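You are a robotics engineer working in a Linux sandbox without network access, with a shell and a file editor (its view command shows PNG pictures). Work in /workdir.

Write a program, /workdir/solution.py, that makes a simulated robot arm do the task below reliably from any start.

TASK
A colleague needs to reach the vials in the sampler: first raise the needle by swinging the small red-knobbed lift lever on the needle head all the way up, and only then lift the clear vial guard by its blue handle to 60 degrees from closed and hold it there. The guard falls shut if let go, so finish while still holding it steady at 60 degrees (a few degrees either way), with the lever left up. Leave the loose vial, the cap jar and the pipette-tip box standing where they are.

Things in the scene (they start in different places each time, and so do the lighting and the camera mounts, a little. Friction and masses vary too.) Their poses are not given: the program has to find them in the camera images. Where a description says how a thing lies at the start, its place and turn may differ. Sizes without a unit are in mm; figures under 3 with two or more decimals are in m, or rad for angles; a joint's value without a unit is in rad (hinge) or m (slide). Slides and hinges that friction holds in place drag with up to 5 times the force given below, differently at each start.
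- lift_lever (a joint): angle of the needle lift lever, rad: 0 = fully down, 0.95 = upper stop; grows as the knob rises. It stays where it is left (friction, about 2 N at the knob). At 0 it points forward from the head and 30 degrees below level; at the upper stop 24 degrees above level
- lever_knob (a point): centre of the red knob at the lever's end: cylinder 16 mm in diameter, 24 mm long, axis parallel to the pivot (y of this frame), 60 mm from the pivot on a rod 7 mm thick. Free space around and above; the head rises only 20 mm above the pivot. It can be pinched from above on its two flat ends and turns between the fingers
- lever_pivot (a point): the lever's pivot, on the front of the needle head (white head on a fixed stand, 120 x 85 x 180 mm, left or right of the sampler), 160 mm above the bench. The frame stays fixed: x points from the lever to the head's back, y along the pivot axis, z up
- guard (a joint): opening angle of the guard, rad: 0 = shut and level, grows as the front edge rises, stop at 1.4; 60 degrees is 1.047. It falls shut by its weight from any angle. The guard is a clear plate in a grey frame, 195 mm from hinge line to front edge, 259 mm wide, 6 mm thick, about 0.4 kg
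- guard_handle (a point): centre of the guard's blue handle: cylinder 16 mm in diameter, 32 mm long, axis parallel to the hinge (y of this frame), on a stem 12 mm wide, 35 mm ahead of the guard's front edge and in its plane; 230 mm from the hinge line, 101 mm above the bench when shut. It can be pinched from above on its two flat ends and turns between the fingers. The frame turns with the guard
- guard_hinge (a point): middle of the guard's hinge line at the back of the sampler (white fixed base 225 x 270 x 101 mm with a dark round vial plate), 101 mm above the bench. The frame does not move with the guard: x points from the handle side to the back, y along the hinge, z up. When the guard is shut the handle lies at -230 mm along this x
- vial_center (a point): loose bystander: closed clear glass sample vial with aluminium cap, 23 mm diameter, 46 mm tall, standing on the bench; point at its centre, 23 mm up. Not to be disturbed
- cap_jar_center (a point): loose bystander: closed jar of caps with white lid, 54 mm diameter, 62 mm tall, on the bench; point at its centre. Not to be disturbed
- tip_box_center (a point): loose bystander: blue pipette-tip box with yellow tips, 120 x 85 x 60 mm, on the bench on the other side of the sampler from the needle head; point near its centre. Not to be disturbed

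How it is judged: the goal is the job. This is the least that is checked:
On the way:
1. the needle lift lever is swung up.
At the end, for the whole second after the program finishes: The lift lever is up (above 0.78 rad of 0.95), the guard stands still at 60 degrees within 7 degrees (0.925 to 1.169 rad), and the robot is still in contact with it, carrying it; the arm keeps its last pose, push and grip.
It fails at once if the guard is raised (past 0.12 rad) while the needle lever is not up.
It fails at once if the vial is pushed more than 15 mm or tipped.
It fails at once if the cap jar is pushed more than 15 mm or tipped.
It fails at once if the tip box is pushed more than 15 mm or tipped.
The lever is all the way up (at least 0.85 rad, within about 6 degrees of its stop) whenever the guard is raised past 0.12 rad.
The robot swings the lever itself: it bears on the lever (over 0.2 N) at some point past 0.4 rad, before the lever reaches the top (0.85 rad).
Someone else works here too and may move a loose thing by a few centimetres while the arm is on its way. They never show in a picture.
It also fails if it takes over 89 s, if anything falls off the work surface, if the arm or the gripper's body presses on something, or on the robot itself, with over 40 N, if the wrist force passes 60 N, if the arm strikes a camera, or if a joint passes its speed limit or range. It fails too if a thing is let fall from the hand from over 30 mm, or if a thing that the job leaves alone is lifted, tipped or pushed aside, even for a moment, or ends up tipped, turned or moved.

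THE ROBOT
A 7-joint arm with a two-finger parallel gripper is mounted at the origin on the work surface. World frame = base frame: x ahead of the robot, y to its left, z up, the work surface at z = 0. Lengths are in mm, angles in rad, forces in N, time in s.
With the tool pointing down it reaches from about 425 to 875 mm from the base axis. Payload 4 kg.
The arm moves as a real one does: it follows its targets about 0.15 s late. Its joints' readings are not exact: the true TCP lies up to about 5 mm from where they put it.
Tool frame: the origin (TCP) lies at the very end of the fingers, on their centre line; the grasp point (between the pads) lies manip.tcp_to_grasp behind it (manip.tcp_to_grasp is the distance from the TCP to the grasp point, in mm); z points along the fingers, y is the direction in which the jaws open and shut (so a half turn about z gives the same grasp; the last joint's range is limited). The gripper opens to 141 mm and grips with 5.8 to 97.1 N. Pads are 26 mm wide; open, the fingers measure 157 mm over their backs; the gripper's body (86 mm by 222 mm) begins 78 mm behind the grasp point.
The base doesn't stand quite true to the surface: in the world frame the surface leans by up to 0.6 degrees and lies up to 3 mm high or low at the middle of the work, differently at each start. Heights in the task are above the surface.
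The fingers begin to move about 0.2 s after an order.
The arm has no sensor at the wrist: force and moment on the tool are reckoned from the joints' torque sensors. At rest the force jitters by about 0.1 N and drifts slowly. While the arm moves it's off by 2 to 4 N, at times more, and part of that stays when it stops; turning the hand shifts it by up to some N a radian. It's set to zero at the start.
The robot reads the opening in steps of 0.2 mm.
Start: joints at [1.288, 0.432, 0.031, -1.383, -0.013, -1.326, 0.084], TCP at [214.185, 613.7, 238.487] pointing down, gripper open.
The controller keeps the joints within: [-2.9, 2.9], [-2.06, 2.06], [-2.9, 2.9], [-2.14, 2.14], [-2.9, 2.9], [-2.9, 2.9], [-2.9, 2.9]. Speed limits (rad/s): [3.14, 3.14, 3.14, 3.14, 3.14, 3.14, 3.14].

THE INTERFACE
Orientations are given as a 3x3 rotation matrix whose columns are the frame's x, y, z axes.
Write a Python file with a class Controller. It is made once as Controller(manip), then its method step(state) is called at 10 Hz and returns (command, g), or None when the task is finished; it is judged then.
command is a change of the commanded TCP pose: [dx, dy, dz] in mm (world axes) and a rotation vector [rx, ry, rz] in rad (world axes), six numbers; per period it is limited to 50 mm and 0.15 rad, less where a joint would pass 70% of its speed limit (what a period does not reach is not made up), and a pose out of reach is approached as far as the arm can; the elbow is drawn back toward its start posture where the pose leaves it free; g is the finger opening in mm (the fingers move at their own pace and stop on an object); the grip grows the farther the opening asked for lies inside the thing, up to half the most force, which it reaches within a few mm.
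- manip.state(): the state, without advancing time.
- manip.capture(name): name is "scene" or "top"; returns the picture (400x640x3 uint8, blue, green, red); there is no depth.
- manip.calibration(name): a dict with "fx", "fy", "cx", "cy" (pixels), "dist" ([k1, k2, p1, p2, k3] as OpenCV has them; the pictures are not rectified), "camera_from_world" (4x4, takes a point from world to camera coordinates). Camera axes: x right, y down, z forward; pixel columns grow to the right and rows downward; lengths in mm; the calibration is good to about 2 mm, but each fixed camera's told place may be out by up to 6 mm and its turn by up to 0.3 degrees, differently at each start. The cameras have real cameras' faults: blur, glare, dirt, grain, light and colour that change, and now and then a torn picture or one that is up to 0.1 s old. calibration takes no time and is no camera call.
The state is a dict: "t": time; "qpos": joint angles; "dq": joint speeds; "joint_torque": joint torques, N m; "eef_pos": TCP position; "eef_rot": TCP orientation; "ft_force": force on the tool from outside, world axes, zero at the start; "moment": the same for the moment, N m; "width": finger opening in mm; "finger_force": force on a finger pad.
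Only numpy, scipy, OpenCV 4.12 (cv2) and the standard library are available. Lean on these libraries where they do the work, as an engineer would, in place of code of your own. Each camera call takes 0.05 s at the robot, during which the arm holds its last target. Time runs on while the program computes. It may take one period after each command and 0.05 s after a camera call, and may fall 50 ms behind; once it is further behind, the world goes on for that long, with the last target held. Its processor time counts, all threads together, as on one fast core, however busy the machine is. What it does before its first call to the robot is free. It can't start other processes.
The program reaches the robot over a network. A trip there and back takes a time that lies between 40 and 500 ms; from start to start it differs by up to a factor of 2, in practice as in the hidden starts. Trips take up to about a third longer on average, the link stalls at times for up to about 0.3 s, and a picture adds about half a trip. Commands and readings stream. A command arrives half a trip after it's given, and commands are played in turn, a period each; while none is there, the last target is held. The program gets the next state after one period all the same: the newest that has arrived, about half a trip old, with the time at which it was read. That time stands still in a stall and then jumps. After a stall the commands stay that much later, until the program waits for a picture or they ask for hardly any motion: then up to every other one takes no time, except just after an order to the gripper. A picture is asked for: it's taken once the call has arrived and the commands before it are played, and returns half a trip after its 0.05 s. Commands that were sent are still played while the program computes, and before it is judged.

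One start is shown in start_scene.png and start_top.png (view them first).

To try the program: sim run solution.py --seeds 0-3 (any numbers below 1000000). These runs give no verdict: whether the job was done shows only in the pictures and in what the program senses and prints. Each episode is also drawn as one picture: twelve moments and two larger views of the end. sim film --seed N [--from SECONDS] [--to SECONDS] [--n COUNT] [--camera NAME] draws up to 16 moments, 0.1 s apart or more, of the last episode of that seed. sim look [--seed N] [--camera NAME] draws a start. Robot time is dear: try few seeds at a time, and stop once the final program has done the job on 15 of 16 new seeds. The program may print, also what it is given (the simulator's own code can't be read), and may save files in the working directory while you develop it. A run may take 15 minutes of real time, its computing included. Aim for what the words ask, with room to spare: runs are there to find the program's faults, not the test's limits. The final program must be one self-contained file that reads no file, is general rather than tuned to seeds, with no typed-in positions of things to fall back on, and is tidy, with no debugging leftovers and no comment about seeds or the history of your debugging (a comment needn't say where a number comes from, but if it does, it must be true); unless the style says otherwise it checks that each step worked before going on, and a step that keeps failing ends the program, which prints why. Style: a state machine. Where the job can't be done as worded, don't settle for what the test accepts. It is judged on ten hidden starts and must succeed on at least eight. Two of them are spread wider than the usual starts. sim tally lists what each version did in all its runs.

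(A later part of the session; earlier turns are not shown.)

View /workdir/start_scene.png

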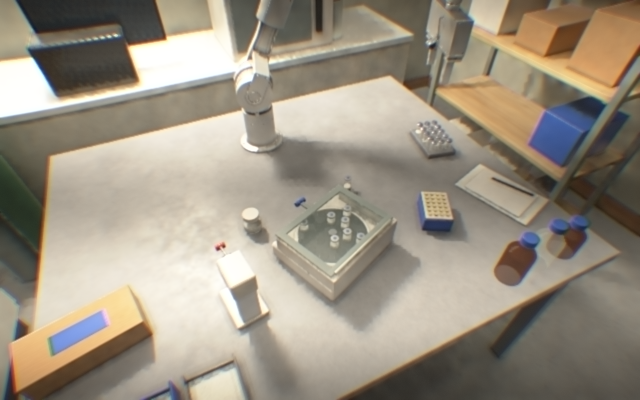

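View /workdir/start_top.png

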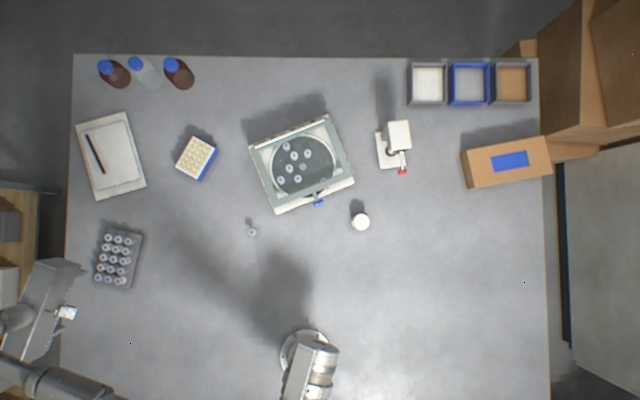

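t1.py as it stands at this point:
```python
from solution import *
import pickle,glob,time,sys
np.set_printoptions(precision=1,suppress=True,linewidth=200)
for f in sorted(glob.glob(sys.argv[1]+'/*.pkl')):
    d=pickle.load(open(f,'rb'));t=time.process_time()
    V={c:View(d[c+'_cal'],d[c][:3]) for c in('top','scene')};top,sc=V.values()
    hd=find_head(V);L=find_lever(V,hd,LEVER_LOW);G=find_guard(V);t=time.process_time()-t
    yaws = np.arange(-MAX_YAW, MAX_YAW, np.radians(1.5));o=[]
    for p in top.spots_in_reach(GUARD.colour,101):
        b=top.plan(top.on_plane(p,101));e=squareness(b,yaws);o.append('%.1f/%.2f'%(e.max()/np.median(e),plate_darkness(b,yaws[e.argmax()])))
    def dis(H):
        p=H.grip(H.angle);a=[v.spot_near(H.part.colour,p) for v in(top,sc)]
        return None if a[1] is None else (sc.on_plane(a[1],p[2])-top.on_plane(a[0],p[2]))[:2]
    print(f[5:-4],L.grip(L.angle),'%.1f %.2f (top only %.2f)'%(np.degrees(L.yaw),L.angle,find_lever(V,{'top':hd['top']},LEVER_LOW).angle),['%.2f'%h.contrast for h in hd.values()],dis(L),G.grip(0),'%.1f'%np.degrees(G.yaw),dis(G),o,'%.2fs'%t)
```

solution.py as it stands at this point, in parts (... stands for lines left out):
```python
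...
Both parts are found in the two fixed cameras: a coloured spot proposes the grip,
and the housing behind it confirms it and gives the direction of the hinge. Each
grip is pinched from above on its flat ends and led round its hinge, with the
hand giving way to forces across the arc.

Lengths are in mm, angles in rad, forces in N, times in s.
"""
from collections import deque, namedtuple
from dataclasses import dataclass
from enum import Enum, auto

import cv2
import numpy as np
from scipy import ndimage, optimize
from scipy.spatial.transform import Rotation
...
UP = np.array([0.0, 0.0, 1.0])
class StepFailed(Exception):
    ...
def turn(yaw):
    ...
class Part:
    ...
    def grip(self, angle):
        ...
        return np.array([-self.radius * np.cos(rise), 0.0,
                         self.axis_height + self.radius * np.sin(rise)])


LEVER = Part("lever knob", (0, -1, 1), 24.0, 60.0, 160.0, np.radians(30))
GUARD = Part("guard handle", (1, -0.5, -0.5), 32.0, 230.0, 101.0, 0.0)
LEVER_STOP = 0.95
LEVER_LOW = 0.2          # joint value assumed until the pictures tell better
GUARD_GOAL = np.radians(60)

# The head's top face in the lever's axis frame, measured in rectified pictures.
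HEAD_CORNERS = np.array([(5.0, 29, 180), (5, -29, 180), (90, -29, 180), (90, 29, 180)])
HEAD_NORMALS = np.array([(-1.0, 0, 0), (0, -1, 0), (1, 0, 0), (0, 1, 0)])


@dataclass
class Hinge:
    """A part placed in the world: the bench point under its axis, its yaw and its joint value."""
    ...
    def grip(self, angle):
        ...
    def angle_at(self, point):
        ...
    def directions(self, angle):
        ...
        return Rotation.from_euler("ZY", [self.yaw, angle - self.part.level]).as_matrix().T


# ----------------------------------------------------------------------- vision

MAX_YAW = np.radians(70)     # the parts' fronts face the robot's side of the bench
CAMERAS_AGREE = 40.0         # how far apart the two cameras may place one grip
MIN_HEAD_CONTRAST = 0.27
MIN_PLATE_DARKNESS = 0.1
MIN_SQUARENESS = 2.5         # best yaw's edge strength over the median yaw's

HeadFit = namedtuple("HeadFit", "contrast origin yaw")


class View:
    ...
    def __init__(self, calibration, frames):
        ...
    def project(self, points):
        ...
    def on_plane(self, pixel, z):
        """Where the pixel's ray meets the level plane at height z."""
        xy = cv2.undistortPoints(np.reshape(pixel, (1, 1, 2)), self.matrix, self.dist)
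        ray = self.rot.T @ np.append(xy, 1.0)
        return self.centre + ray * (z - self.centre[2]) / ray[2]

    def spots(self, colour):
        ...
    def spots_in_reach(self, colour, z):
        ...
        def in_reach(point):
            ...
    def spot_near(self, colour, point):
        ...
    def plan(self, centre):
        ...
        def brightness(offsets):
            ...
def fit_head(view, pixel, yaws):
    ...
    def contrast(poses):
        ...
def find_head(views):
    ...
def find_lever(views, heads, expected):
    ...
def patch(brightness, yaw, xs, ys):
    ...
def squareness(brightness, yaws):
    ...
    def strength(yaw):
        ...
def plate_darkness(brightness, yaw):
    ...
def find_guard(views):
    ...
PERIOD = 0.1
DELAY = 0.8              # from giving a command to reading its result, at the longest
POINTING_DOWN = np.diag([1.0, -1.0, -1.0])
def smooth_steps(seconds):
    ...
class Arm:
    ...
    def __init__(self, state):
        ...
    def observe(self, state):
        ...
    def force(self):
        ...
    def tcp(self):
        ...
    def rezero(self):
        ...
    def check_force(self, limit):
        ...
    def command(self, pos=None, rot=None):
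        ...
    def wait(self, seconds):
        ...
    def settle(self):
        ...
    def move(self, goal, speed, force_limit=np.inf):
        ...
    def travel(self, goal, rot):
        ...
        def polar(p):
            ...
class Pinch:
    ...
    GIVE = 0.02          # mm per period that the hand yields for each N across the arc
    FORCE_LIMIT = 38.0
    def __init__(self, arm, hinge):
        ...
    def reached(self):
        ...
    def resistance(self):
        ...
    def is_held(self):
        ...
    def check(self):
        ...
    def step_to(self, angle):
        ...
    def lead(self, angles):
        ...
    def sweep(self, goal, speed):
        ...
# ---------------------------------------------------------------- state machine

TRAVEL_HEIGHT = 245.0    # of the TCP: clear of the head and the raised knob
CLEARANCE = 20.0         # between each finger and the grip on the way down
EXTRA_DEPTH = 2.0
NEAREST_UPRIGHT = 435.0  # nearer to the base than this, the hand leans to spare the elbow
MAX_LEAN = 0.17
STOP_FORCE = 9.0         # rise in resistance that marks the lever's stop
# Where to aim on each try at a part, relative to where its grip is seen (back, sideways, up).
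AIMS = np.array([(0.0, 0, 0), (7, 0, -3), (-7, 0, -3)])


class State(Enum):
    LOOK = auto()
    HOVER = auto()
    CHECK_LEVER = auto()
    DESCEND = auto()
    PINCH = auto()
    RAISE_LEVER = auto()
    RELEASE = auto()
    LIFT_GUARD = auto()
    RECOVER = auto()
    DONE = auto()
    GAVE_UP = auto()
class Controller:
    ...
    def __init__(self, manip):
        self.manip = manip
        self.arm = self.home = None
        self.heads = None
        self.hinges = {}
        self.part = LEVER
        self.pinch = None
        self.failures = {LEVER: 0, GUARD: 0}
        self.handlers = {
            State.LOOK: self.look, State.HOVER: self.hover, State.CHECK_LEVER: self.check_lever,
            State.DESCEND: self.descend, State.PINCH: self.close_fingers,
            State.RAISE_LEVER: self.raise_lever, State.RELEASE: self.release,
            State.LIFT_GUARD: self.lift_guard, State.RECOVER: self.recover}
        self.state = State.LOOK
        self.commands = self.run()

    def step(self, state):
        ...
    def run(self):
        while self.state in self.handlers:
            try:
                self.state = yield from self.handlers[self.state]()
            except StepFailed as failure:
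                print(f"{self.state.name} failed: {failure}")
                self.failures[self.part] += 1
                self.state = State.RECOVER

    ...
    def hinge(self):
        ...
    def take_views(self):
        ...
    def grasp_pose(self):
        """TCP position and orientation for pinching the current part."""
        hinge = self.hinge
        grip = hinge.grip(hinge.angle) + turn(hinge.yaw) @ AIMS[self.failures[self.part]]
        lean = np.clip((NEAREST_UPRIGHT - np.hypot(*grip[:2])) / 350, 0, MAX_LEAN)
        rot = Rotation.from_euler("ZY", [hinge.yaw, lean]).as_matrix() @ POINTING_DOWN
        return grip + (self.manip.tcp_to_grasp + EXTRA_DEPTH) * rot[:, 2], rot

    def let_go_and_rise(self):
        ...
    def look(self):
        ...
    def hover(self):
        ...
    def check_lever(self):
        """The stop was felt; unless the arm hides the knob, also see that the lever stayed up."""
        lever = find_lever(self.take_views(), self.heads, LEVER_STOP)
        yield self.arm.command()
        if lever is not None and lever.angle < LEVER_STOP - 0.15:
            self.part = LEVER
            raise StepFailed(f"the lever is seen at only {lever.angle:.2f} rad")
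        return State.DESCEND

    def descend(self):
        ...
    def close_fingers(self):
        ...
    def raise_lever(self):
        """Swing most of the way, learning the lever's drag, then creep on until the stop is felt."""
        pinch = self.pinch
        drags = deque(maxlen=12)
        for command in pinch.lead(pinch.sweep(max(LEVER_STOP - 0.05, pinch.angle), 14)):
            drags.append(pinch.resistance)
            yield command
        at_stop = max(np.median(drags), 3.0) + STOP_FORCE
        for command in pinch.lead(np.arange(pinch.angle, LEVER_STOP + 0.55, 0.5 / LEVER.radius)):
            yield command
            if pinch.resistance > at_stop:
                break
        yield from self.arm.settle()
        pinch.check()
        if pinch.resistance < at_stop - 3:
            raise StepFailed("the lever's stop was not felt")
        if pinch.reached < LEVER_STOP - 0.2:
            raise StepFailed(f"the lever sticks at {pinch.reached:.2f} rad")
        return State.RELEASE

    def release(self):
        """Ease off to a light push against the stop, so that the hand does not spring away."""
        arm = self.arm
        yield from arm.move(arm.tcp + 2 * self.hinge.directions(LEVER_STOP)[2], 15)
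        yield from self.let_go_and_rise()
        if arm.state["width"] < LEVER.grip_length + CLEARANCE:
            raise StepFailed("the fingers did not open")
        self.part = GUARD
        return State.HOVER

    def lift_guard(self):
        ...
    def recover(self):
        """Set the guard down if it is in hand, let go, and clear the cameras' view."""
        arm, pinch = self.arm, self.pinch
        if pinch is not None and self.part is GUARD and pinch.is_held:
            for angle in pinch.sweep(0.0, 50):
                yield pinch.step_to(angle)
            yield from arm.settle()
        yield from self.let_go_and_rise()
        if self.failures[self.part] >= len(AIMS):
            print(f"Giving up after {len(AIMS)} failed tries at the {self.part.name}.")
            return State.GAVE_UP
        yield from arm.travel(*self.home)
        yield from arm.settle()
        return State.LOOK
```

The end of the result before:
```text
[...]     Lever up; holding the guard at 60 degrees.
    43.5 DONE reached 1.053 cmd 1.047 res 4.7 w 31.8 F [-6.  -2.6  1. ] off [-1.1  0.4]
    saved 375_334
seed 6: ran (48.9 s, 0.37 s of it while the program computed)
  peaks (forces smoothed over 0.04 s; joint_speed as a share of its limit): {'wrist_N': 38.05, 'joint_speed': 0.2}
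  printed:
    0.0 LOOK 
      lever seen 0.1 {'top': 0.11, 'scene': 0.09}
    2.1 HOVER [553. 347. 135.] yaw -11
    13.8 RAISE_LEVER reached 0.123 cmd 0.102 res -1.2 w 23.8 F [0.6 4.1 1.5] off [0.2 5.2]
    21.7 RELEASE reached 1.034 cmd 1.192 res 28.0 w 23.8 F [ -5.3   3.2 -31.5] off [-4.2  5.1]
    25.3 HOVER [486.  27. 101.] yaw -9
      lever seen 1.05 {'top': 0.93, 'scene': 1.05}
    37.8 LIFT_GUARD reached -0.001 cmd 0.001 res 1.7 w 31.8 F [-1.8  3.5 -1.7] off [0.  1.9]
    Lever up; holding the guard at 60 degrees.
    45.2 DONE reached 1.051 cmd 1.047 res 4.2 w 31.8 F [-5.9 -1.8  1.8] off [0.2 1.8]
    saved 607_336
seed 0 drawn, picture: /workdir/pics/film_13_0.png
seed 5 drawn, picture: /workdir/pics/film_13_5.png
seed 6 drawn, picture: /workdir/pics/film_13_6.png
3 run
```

```bash
cd /workdir; cat > show2.py <<'E'
import pickle,sys,numpy as np
from solution import *
np.set_printoptions(precision=1,suppress=True,linewidth=200,floatmode='fixed')
d=pickle.load(open(sys.argv[1],'rb'))
for i,(n,st,pos,F,p) in enumerate(d['log']):
    if n in sys.argv[2].split(',') and i%int(sys.argv[3])==0: print('%.1f'%st['t'],n,st['eef_pos']-pos,st['ft_force'],'' if p is None else '%.3f %.3f %.1f'%p,'%.1f %.1f'%(st['width'],st['finger_force']))
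E
python3 show2.py runs/607_336.pkl RAISE_LEVER,RELEASE 2
python3 - <<'E'
from solution import *
import pickle,glob
rows=[]
for f in glob.glob('runs/*.pkl'):
    d=pickle.load(open(f,'rb'));o,y,a=d['hinges'][0]
    V={c:View(d[c+'_cal'],d[c]) for c in('top','scene')};hd=find_head(V);row=[]
    for c in V:
        im=np.median(d['shots'][1][c],0).astype(np.uint8)
        P=lambda a:V[c].project(hd[c].origin+turn(hd[c].yaw)@LEVER.grip(a))
        u,v=P(.8).round().astype(int);big=cv2.resize(im[v-20:v+20,u-20:u+20],None,fx=10,fy=10,interpolation=cv2.INTER_CUBIC)
        for a in(.75,.85,.95,1.05): cv2.circle(big,tuple(((P(a)-(u-20,v-20)+.5)*10).astype(int).tolist()),3,(0,255,0) if a==.95 else (255,255,0),-1)
        row.append(big)
    rows.append(np.vstack(row))
cv2.imwrite('k.png',np.hstack(rows))
E
```

View /workdir/k.png

```text
13.8 RAISE_LEVER [0.4 3.5 1.3] [2.1 0.1 1.7] 0.102 0.123 -1.2 23.8 48.5
14.0 RAISE_LEVER [0.6 3.3 0.5] [2.1 0.0 1.7] 0.114 0.123 -1.3 23.8 48.6
14.2 RAISE_LEVER [ 1.1  3.1 -0.9] [2.1 0.1 1.6] 0.140 0.123 -1.3 23.8 48.6
14.4 RAISE_LEVER [ 1.8  2.8 -2.9] [ 3.4  0.6 -1.7] 0.176 0.124 0.6 23.8 48.6
14.6 RAISE_LEVER [ 2.4  2.4 -5.1] [ 4.1  1.7 -4.6] 0.224 0.132 3.4 23.8 48.5
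14.8 RAISE_LEVER [ 2.8  2.1 -7.7] [ 7.7  2.2 -8.4] 0.280 0.146 7.3 23.8 48.5
15.0 RAISE_LEVER [ 2.5  1.8 -9.5] [ 8.3  4.4 -9.0] 0.343 0.180 9.0 23.8 48.6
15.2 RAISE_LEVER [  1.8   1.5 -10.9] [ 7.6  5.5 -8.5] 0.411 0.228 9.5 23.8 48.6
15.4 RAISE_LEVER [  0.7   1.3 -11.9] [ 7.7  5.8 -9.5] 0.482 0.285 9.5 23.8 48.6
15.6 RAISE_LEVER [ -0.6   1.2 -12.6] [  5.4   4.6 -10.5] 0.554 0.347 10.1 23.8 48.6
15.8 RAISE_LEVER [ -2.0   1.1 -13.0] [  5.7   5.2 -10.8] 0.624 0.411 10.1 23.8 48.6
16.0 RAISE_LEVER [ -3.4   1.0 -12.9] [  4.8   3.2 -11.5] 0.690 0.476 10.5 23.8 48.5
16.2 RAISE_LEVER [ -4.6   1.0 -12.5] [ 4.0  2.1 -9.7] 0.749 0.539 9.9 23.8 48.6
16.4 RAISE_LEVER [ -5.7   1.0 -11.8] [ 2.2  1.5 -9.9] 0.801 0.598 9.5 23.8 48.6
16.6 RAISE_LEVER [ -6.5   0.9 -10.0] [  0.4   3.1 -10.9] 0.843 0.666 10.1 23.8 48.6
16.8 RAISE_LEVER [-6.6  0.8 -6.9] [-3.1  0.3 -9.5] 0.874 0.744 10.7 23.8 48.5
17.0 RAISE_LEVER [-6.6  0.6 -5.3] [-3.1  1.8 -9.8] 0.894 0.786 10.8 23.8 48.6
17.1 RAISE_LEVER [-6.6  0.4 -5.0] [-2.0  1.5 -9.6] 0.900 0.796 10.6 23.8 48.6
17.4 RAISE_LEVER [-6.3  0.1 -3.2] [-2.9  2.6 -9.4] 0.908 0.835 10.9 23.8 48.6
17.6 RAISE_LEVER [-6.5 -0.0 -3.5] [ -3.5   2.0 -10.3] 0.925 0.844 10.9 23.8 48.6
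17.8 RAISE_LEVER [-6.8 -0.2 -3.9] [-3.5  1.5 -9.9] 0.942 0.853 11.6 23.8 48.6
18.0 RAISE_LEVER [-7.0 -0.3 -4.0] [-3.9  1.4 -9.8] 0.958 0.866 11.2 23.8 48.6
18.2 RAISE_LEVER [-7.2 -0.4 -4.1] [-3.9  1.8 -8.6] 0.975 0.879 11.2 23.8 48.6
18.4 RAISE_LEVER [-7.3 -0.5 -4.2] [-4.5  0.7 -7.8] 0.992 0.893 10.0 23.8 48.6
18.6 RAISE_LEVER [-7.5 -0.6 -4.3] [-4.6  0.1 -8.1] 1.008 0.907 10.0 23.8 48.6
18.8 RAISE_LEVER [-7.6 -0.7 -4.3] [-4.7 -0.5 -8.4] 1.025 0.921 10.3 23.8 48.6
19.0 RAISE_LEVER [-7.8 -0.7 -4.4] [-5.4 -0.4 -8.3] 1.042 0.935 10.7 23.8 48.6
19.2 RAISE_LEVER [-8.0 -0.8 -4.4] [-4.0  0.7 -8.1] 1.058 0.950 10.4 23.8 48.6
19.4 RAISE_LEVER [-8.1 -0.9 -4.4] [-4.4  0.0 -7.5] 1.075 0.964 9.6 23.8 48.6
19.6 RAISE_LEVER [-8.3 -0.9 -4.4] [-5.0 -1.3 -7.9] 1.092 0.979 9.8 23.8 48.6
19.8 RAISE_LEVER [-8.4 -0.9 -4.4] [-5.3 -0.9 -6.3] 1.108 0.994 9.6 23.8 48.6
20.0 RAISE_LEVER [-8.5 -1.0 -4.3] [-6.4 -0.0 -6.6] 1.125 1.010 9.3 23.8 48.5
20.2 RAISE_LEVER [-8.7 -1.0 -4.4] [-6.0  0.5 -7.9] 1.142 1.023 10.5 23.8 48.6
20.4 RAISE_LEVER [-9.2 -1.1 -5.1] [ -5.8   0.6 -12.6] 1.158 1.025 12.6 23.8 48.6
20.6 RAISE_LEVER [-9.9 -1.1 -5.7] [ -4.8   0.1 -16.7] 1.175 1.027 15.9 23.8 48.6
20.8 RAISE_LEVER [-10.7  -1.1  -6.2] [ -4.0   1.0 -22.0] 1.192 1.029 19.0 23.8 48.6
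21.0 RAISE_LEVER [-10.7  -1.1  -6.1] [ -3.9   1.0 -26.7] 1.192 1.031 22.6 23.8 48.6
21.2 RAISE_LEVER [-10.6  -1.1  -5.9] [ -3.8   0.5 -31.2] 1.192 1.034 26.2 23.8 48.6
21.4 RAISE_LEVER [-10.6  -1.1  -5.9] [ -3.5   0.6 -31.6] 1.192 1.034 28.0 23.8 48.6
21.6 RAISE_LEVER [-10.6  -1.1  -5.9] [ -3.7   0.6 -31.5] 1.192 1.035 28.1 23.8 48.6
21.8 RELEASE [-9.2 -0.9 -5.3] [ -3.5   0.3 -31.3] 1.192 1.035 27.9 23.8 48.6
22.0 RELEASE [-5.7 -0.5 -3.8] [ -3.6   0.5 -31.4] 1.192 1.035 27.8 23.8 48.6
22.2 RELEASE [-2.2 -0.0 -2.4] [ -3.7   0.7 -31.1] 1.192 1.035 27.9 23.8 48.6
22.4 RELEASE [-0.9  0.3 -2.0] [ -3.3  -0.5 -23.8] 1.192 1.031 25.7 23.8 48.6
22.6 RELEASE [-0.7  0.2 -1.9] [ -2.7  -0.3 -31.3]  23.8 48.6
22.8 RELEASE [-0.6  0.2 -1.7] [ -1.3   1.0 -36.5]  23.8 48.6
23.0 RELEASE [ 4.7 -1.8  6.9] [-0.6 -3.0  4.1]  29.5 0.0
23.2 RELEASE [ 7.4 -5.9  9.5] [ 1.3 -5.1  0.9]  56.7 0.0
23.4 RELEASE [2.2 0.4 7.0] [ 0.9 -2.5  1.6]  63.9 0.0
23.6 RELEASE [-0.4  1.7  3.0] [ 0.3 -2.9  1.1]  64.1 0.0
23.8 RELEASE [-1.0  1.8  1.6] [ 0.1 -2.6  0.7]  64.1 0.0
24.0 RELEASE [-0.2  0.7  1.2] [ 0.7 -3.4 -0.6]  64.1 0.0
24.2 RELEASE [0.1 0.1 1.1] [ 1.0 -3.5  0.7]  64.1 0.0
24.4 RELEASE [ 0.2  0.0 -0.9] [ 1.4 -4.0  0.2]  64.1 0.0
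24.6 RELEASE [  0.2   0.1 -15.5] [ 1.4 -4.3 -0.1]  64.1 0.0
24.8 RELEASE [  0.2   0.0 -37.9] [ 1.2 -4.1  0.0]  64.1 0.0
25.0 RELEASE [ -1.2  -0.6 -50.9] [ 0.0 -3.0  0.2]  64.1 0.0
25.2 RELEASE [ -0.1   0.5 -35.6] [ 0.9 -3.0  1.0]  64.1 0.0
```

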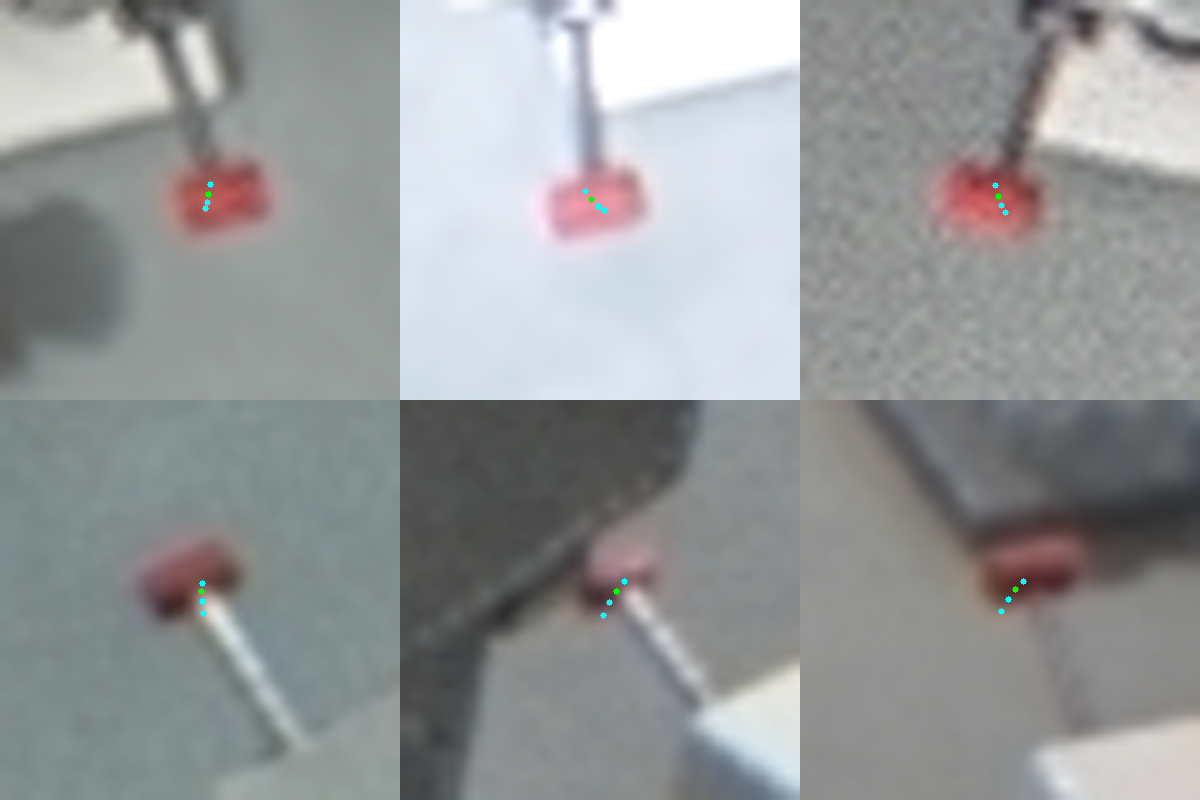

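```bash
cd /workdir; python3 - <<'E'
s=open('solution.py').read()
def rep(a,b):
    global s
    assert a in s,a
    s=s.replace(a,b)
rep('''        """Where the pixel's ray meets the level plane at height z."""''','''        """Where a grip at height z lies if its spot is at this pixel."""''')
rep("return self.centre + ray * (z - self.centre[2]) / ray[2]","return self.centre + ray * (z + SPOT_RISE - self.centre[2]) / ray[2] - SPOT_RISE * UP")
rep("on_plane","grip_at")
rep("MIN_HEAD_CONTRAST = 0.27\n","SPOT_RISE = 3.5              # a grip's colour shows mostly on its lit upper side\nMIN_HEAD_CONTRAST = 0.27\n")
rep("[(5.0, 29, 180), (5, -29, 180), (90, -29, 180), (90, 29, 180)]","[(6.0, 29, 180), (6, -29, 180), (91, -29, 180), (91, 29, 180)]")
rep("LEVER_LOW = 0.2  ","LEVER_LOW = 0.15 ")
a=s.index("        drags = deque(maxlen=12)");b=s.index("        yield from self.let_go_and_rise()\n        if arm.state")
s=s[:a]+'''        drags = deque([0.0], maxlen=20)
        for command in pinch.lead(pinch.sweep(max(LEVER_STOP - 0.03, pinch.angle), 14)):
            drags.append(pinch.resistance)
            yield command
        at_stop = max(np.median(drags), 3.0) + STOP_FORCE
        recent = deque(maxlen=4)
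        for command in pinch.lead(np.arange(pinch.angle, LEVER_STOP + 0.5, CREEP / LEVER.radius)):
            yield command
            recent.append(pinch.reached)
            if pinch.resistance > at_stop and np.ptp(recent) * LEVER.radius < 1.5 * CREEP:
                if pinch.reached < LEVER_STOP - 0.2:
                    raise StepFailed(f"the lever sticks at {pinch.reached:.2f} rad")
                return State.RELEASE
        raise StepFailed("the lever's stop was not felt")

    def release(self):
'''+s[b:]
rep('if arm.state["width"] < LEVER','if self.arm.state["width"] < LEVER')
rep("STOP_FORCE = 9.0         # rise in resistance that marks the lever's stop\n","CREEP = 0.4              # mm per period while feeling for the lever's stop\nSTOP_FORCE = 6.0         # rise in resistance that, with the hand held up, marks the stop\n")
open('solution.py','w').write(s)
E
OMP_NUM_THREADS=1 python3 t1.py data; rm runs/*; cat solution.py devtail.py > dev.py && sim run dev.py --seeds 1,2,4,7
```

```text
seed 1: ran (49.5 s, 0.2 s of it while the program computed)
  peaks (forces smoothed over 0.04 s; joint_speed as a share of its limit): {'wrist_N': 23.07, 'joint_speed': 0.19}
  printed:
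    0.0 LOOK 
      lever seen 0.1 {'top': 0.12, 'scene': 0.1}
    2.1 HOVER [ 448. -383.  135.] yaw -4
    15.4 RAISE_LEVER reached 0.129 cmd 0.102 res 0.7 w 23.8 F [-0.8 -3.3 -1.2] off [ 0.4 -3.9]
    21.6 RELEASE reached 1.011 cmd 1.087 res 16.1 w 23.8 F [ -6.3  -1.3 -15.1] off [-2.2 -3.8]
    24.3 HOVER [461. -47. 101.] yaw 10
      lever seen 0.96 {'top': 0.97, 'scene': 0.96}
    37.4 LIFT_GUARD reached 0.004 cmd 0.001 res 1.9 w 31.8 F [ 1.1 -5.5 -1.9] off [ 1.2 -2.2]
    Lever up; holding the guard at 60 degrees.
    46.0 DONE reached 1.049 cmd 1.034 res 0.8 w 31.8 F [ 1.8  5.6 -4.5] off [ 1.  -2.3]
    saved 503_-386
seed 2: ran (48.84 s, 0.29 s of it while the program computed)
  peaks (forces smoothed over 0.04 s; joint_speed as a share of its limit): {'wrist_N': 23.76, 'joint_speed': 0.2}
  printed:
    0.0 LOOK 
      lever seen 0.14 {'top': 0.15, 'scene': 0.14}
    2.4 HOVER [ 475. -279.  138.] yaw -10
    15.9 RAISE_LEVER reached 0.168 cmd 0.142 res 3.2 w 23.8 F [ 0.4 -4.  -3.3] off [-0.4 -3.4]
    21.8 RELEASE reached 0.987 cmd 1.080 res 16.6 w 23.8 F [ -5.8  -2.2 -16. ] off [-2.5 -3.6]
    24.5 HOVER [468.  -1. 101.] yaw -5
      lever seen 0.96 {'top': 0.94, 'scene': 0.98}
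    37.5 LIFT_GUARD reached 0.001 cmd 0.001 res 0.3 w 31.8 F [ 1.2  1.7 -0.3] off [1.  0.1]
    Lever up; holding the guard at 60 degrees.
    45.0 DONE reached 1.054 cmd 1.047 res 2.9 w 31.8 F [-2.9 -2.8 -0.7] off [-0.1 -0.7]
    saved 530_-289
seed 4: ran (46.17 s, 0.07 s of it while the program computed)
  peaks (forces smoothed over 0.04 s; joint_speed as a share of its limit): {'wrist_N': 19.07, 'joint_speed': 0.22}
  printed:
    0.0 LOOK 
      lever seen 0.25 {'top': 0.19, 'scene': 0.26}
    1.9 HOVER [ 478. -291.  144.] yaw -5
    14.2 RAISE_LEVER reached 0.277 cmd 0.252 res 2.6 w 23.6 F [ 2.9 -3.8 -1.8] off [ 0.5 -1.4]
    20.0 RELEASE reached 1.028 cmd 1.107 res 13.5 w 23.6 F [ -6.2  -0.4 -12.1] off [-2.8 -1.1]
    22.9 HOVER [458.  18. 101.] yaw -4
      lever seen 0.98 {'top': 1.0, 'scene': 0.95}
    35.5 LIFT_GUARD reached 0.001 cmd 0.001 res 0.9 w 31.6 F [ 0.5 -0.5 -0.9] off [0.5 0.1]
    Lever up; holding the guard at 60 degrees.
    43.0 DONE reached 1.054 cmd 1.047 res 1.7 w 31.6 F [-6.1 -0.   7.1] off [-2.5  1. ]
    saved 536_-296
seed 7: ran (47.51 s, 0.14 s of it while the program computed)
  peaks (forces smoothed over 0.04 s; joint_speed as a share of its limit): {'wrist_N': 22.87, 'joint_speed': 0.31}
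  printed:
    0.0 LOOK 
      lever seen 0.07 {'top': 0.07, 'scene': 0.07}
    1.9 HOVER [ 583. -243.  134.] yaw 26
    14.3 RAISE_LEVER reached 0.096 cmd 0.072 res 1.7 w 23.8 F [ 3.5 -4.9 -0.2] off [ 1.1 -2.1]
    20.5 RELEASE reached 1.017 cmd 1.080 res 15.7 w 23.8 F [ -4.9  -0.4 -15.4] off [-2.8 -2.4]
    23.4 HOVER [478. 115. 101.] yaw 8
      lever seen 0.93 {'top': 0.88, 'scene': 1.03}
    36.5 LIFT_GUARD reached 0.001 cmd 0.001 res 1.7 w 31.8 F [ 0.8  2.7 -1.7] off [ 0.7 -0. ]
    Lever up; holding the guard at 60 degrees.
    44.1 DONE reached 1.052 cmd 1.047 res 5.4 w 31.8 F [-8.6 -1.7  4.1] off [-1.7 -1.2]
    saved 632_-219
seed 1 drawn, picture: /workdir/pics/film_17_1.png
seed 2 drawn, picture: /workdir/pics/film_17_2.png
seed 4 drawn, picture: /workdir/pics/film_17_4.png
seed 7 drawn, picture: /workdir/pics/film_17_7.png
4 run
Traceback (most recent call last):
  File "/workdir/t1.py", line 10, in <module>
    b=top.plan(top.on_plane(p,101));e=squareness(b,yaws);o.append('%.1f/%.2f'%(e.max()/np.median(e),plate_darkness(b,yaws[e.argmax()])))
               ^^^^^^^^^^^^
AttributeError: 'View' object has no attribute 'on_plane'
```

```bash
cd /workdir; sed -i s/on_plane/grip_at/g t1.py; cat > verify.py <<'E'
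from solution import *
import pickle,glob,sys,os
tiles=[];fs=sorted(glob.glob('runs/*.pkl'),key=os.path.getmtime)[-int(sys.argv[1]):]
for f in fs:
    d=pickle.load(open(f,'rb'));o,y,_=d['hinges'][1]
    V0=View(d['scene_cal'],d['scene']);V=View(d['scene_cal'],d['end']['scene'])
    h=o+turn(y)@GUARD.grip(0);px=V0.spot_near(GUARD.colour,h)
    if px is not None:o=o+V0.grip_at(px,101)-h
    def W(a,r,w,n=0): 
        r,w=np.broadcast_arrays(r,w);return o+np.stack([-r*np.cos(a)+n*np.sin(a),w,101+r*np.sin(a)+n*np.cos(a)],-1)@turn(y).T
    def g(P): return ndimage.map_coordinates(V.log[...,1],V.project(P).T[::-1],order=1).mean()
    t=np.r_[np.linspace(-100,-40,12),np.linspace(40,100,12)];r=np.linspace(60,170,24)
    def sc(a):
        e=[g(W(a,R+2,t,3))-g(W(a,R-2,t,3)) for R in(195,175)]+[g(W(a,r,w+2,3))-g(W(a,r,w-2,3)) for w in(-129.5,-109.5,109.5,129.5)]
        return np.sqrt(np.abs(e)).sum()
    A=np.radians(np.arange(40,80,.25));a=max(A,key=sc)
    q=np.array([l[1]['qpos'] for l in d['log']]);z=min(l[1]['eef_pos'][2] for l in d['log'])
    print(f,'guard by scene picture %.1f'%np.degrees(a),'min q4 %.2f'%q[:,3].min(),'max|q| %.2f'%np.abs(q[:,[0,2,4,5,6]]).max(),'min z %.0f'%z)
    u,v=V.project(W(.6,120.,0.)).astype(int);x0=np.clip(u-130,0,380);y0=np.clip(v-110,0,190)
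    big=cv2.resize(np.median(d['end']['scene'],0).astype(np.uint8)[y0:y0+210,x0:x0+260],None,fx=1.5,fy=1.5,interpolation=cv2.INTER_CUBIC)
    for p in V.project(W(GUARD_GOAL,np.array([0,195,195,0,230.]),np.array([-129.5,-129.5,129.5,129.5,0]))): cv2.circle(big,tuple(((p-(x0,y0)+.5)*1.5).astype(int).tolist()),2,(0,255,0),-1)
    a0,a1=[np.median(k,0).astype(np.uint8)[90:290,130:520] for k in(d['top'],d['end']['top'])]
    m=np.dstack([a1[...,1],a1[...,1],a0[...,1]])
    tiles.append(np.vstack([big,m]))
while len(tiles)%4:tiles.append(tiles[0]*0)
cv2.imwrite('k.png',np.vstack([np.hstack(tiles[i:i+4]) for i in range(0,len(tiles),4)]))
E
python3 verify.py 4
```

View /workdir/k.png

```text
runs/536_-296.pkl guard by scene picture 62.2 min q4 -2.04 max|q| 1.38 min z 87
runs/530_-289.pkl guard by scene picture 58.8 min q4 -2.02 max|q| 1.37 min z 87
runs/632_-219.pkl guard by scene picture 58.5 min q4 -1.96 max|q| 1.40 min z 87
runs/503_-386.pkl guard by scene picture 58.8 min q4 -2.03 max|q| 1.37 min z 87
```

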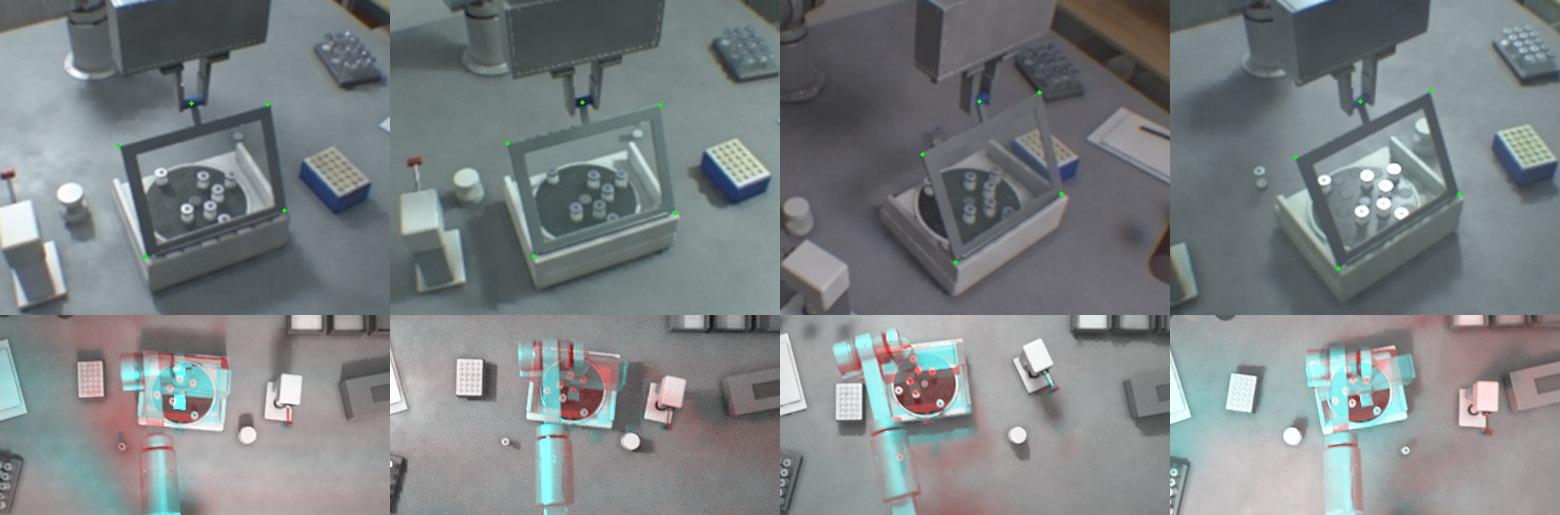

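```bash
cd /workdir; python3 - <<'E'
s=open('solution.py').read()
def rep(a,b):
    global s
    assert a in s,a
    s=s.replace(a,b)
rep("from collections import deque,","from collections import Counter, deque,")
rep("self.failures = {LEVER: 0, GUARD: 0}","self.failures = Counter()")
rep("self.failures[self.part] += 1",'self.failures["finding the parts" if self.state is State.LOOK else self.part.name] += 1')
rep("AIMS[self.failures[self.part]]","AIMS[self.failures[self.part.name]]")
rep('''        if self.failures[self.part] >= len(AIMS):
            print(f"Giving up after {len(AIMS)} failed tries at the {self.part.name}.")
''','''        (task, count), = self.failures.most_common(1)
        if count >= len(AIMS):
            print(f"Giving up after {count} failed tries: {task}.")
''')
rep("drags = deque([0.0], maxlen=20)","drags = deque([MAX_LEVER_DRAG] * 20, maxlen=20)")
rep("LEVER_STOP - 0.15","LEVER_NEAR_STOP");rep("LEVER_STOP - 0.2","LEVER_NEAR_STOP")
rep("LEVER_LOW = 0.15 ","LEVER_NEAR_STOP = 0.78   # a lever at its stop is not measured lower than this\nMAX_LEVER_DRAG = 10.0\nLEVER_LOW = 0.15 ")
open('solution.py','w').write(s)
E
mkdir -p looks; time (for i in $(seq 100 139); do p=$(sim look --seed $i --camera top | awk '{print $2}'); mv $p looks/$i.png; done)
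cat > t2.py <<'E'
from solution import *
import pickle,glob
d=pickle.load(open('data/0_879.pkl','rb'));T=[]
for f in sorted(glob.glob('looks/*.png')):
    im=cv2.imread(f);V={'top':View(d['top_cal'],[im]),'scene':View(d['scene_cal'],[im*0])};top=V['top']
    try:
        hd=find_head(V);L=find_lever(V,hd,LEVER_LOW);G=find_guard(V)
        yaws = np.arange(-MAX_YAW, MAX_YAW, np.radians(1.5));o=[]
        for p in top.spots_in_reach(GUARD.colour,101):
            b=top.plan(top.grip_at(p,101));e=squareness(b,yaws);k=np.array([plate_darkness(b,y) for y in yaws]);e=e/np.median(e)*(k>.1);o.append('%.1f/%.2f'%(e.max(),k[e.argmax()]))
        print(f,L.grip(L.angle).round(),'%.0f %.2f c%.2f'%(np.degrees(L.yaw),L.angle,hd['top'].contrast),G.grip(0).round(),'%.0f'%np.degrees(G.yaw),o)
        for H in(L,G):
            a,b=top.project(np.array([H.grip(H.angle),H.grip(H.angle)+turn(H.yaw)[:,0]*130])).round().astype(int).tolist();cv2.line(im,a,b,(0,255,0),1)
    except StepFailed as e: print(f,e)
    T.append(im[70:280,150:490])
cv2.imwrite('k.png',np.vstack([np.hstack(T[i:i+5]) for i in range(0,40,5)]))
E
OMP_NUM_THREADS=1 python3 t2.py
```

View /workdir/k.png

```text
looks/100.png [551. 325. 148.] -2 0.32 c0.52 [476.  80. 101.] -27 ['10.1/0.52', '5.9/0.44', '6.4/0.12']
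looks/101.png [ 405. -281.  140.] -19 0.19 c0.47 [475.   6. 101.] -12 ['6.7/0.62', '0.0/-0.06', '0.0/0.00', '0.0/0.01']
looks/102.png [ 471. -208.  132.] 1 0.03 c0.45 [422. 127. 101.] -6 ['5.5/0.11', '0.0/-0.12']
looks/103.png [450. 287. 130.] 14 0.00 c0.40 [460. -43. 101.] 16 ['6.3/0.46', '2.6/0.19', '2.9/0.14']
looks/104.png [360. 307. 138.] 9 0.14 c0.50 [463.  36. 101.] 2 ['6.6/0.58']
looks/105.png [ 416. -366.  148.] -2 0.32 c0.41 [449.  -4. 101.] -4 ['7.6/0.25']
looks/106.png [360. 226. 135.] 12 0.10 c0.49 [499. -90. 101.] 22 ['6.0/0.43', '2.3/0.36', '2.0/0.12', '2.6/0.14']
looks/107.png [ 330. -336.  144.] -2 0.26 c0.47 [472. -65. 101.] -13 ['5.8/0.61', '4.1/0.19', '4.4/0.14', '0.0/-0.09']
looks/108.png [ 408. -241.  151.] 13 0.38 c0.51 [452. 102. 101.] -4 ['5.8/0.42']
looks/109.png [395. 372. 135.] 18 0.10 c0.48 [482. 130. 101.] 14 ['5.5/0.52', '2.4/0.21', '1.9/0.21', '3.5/0.18']
looks/110.png [322. 376. 148.] 11 0.33 c0.48 [410.  72. 101.] 4 ['7.1/0.34']
looks/111.png [494. 386. 138.] 13 0.15 c0.50 [436.  87. 101.] -0 ['6.4/0.62', '5.5/0.13', '5.0/0.15', '0.0/-0.02']
looks/112.png [458. 337. 140.] -9 0.19 c0.47 [479.  74. 101.] -12 ['5.4/0.53']
looks/113.png [ 454. -257.  133.] -6 0.05 c0.49 [454. -14. 101.] 7 ['5.6/0.65']
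looks/114.png [634. 243. 148.] -29 0.33 c0.53 [479. -81. 101.] -25 ['6.8/0.59', '0.0/-0.12', '0.0/0.02', '0.0/-0.00']
looks/115.png [ 392. -242.  144.] -4 0.26 c0.46 [451.  57. 101.] 6 ['4.8/0.45']
looks/116.png [ 474. -220.  146.] 11 0.28 c0.30 [430. 100. 101.] 20 ['5.1/0.36', '1.4/0.12', '1.0/0.26', '1.3/0.22']
looks/117.png [ 356. -193.  139.] -17 0.17 c0.53 [482.  59. 101.] -17 ['6.2/0.57', '5.0/0.18']
looks/118.png [ 592. -271.  147.] 41 0.31 c0.30 [471.  80. 101.] 20 ['6.0/0.36']
looks/119.png [589. 271. 134.] -31 0.08 c0.39 [540.   0. 101.] -22 ['6.3/0.38']
looks/120.png [411. 209. 133.] 8 0.06 c0.49 [ 520. -136.  101.] 16 ['6.6/0.52', '1.1/0.11']
looks/121.png [ 383. -254.  138.] -7 0.15 c0.50 [447.  39. 101.] -2 ['7.5/0.56']
looks/122.png [514. 434. 143.] -25 0.23 c0.47 [455.  99. 101.] -18 ['6.9/0.13']
looks/123.png [ 593. -233.  132.] 18 0.04 c0.38 [478.  -5. 101.] 18 ['5.4/0.37']
looks/124.png [397. 275. 135.] 7 0.10 c0.47 [436. -30. 101.] 10 ['5.0/0.48']
looks/125.png [ 619. -272.  133.] 38 0.06 c0.45 [513.  73. 101.] 18 ['4.9/0.49', '0.0/0.03']
looks/126.png [445. 217. 146.] 8 0.29 c0.33 [432. -33. 101.] 5 ['4.5/0.29']
looks/127.png [548. 296. 146.] -10 0.29 c0.45 [425. -20. 101.] -12 ['4.7/0.42']
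looks/128.png [513. 277. 143.] 1 0.24 c0.49 [526. -17. 101.] -12 ['4.6/0.55']
looks/129.png [ 411. -322.  138.] -12 0.15 c0.47 [413. -58. 101.] 2 ['5.3/0.85']
looks/130.png [426. 230. 138.] -5 0.14 c0.45 [ 381. -101.  101.] -8 ['5.9/0.60', '0.0/-0.01']
looks/131.png [415. 248. 131.] 8 0.02 c0.49 [504. -39. 101.] -2 ['6.2/0.63']
looks/132.png [542. 259. 143.] -0 0.23 c0.50 [425.   1. 101.] -7 ['6.0/0.41', '2.2/0.42', '2.4/0.18', '2.1/0.10']
looks/133.png [ 519. -265.  143.] 45 0.24 c0.47 [391.  26. 101.] 32 ['6.4/0.24', '0.0/0.02', '2.6/0.12', '0.4/0.20']
looks/134.png [445. 420. 136.] -0 0.11 c0.45 [ 102. -740.  101.] 2 ['7.8/0.46', '12.5/0.34', '5.4/0.16', '12.1/0.29']
looks/135.png [430. 308. 136.] 2 0.12 c0.43 [488. -28. 101.] 14 ['5.4/0.58']
looks/136.png [ 503. -237.  144.] -2 0.25 c0.48 [489.  11. 101.] 4 ['6.2/0.59']
looks/137.png [413. 239. 148.] -11 0.33 c0.47 [422. -98. 101.] -3 ['4.9/0.47']
looks/138.png [ 395. -280.  144.] -10 0.26 c0.45 [449.   4. 101.] 11 ['5.1/0.44', '3.9/0.24', '0.0/-0.12']
looks/139.png [ 401. -210.  142.] -14 0.22 c0.41 [401. 100. 101.] -14 ['7.3/0.53']

real	3m23.827s
user	0m2.738s
sys	0m1.099s
```

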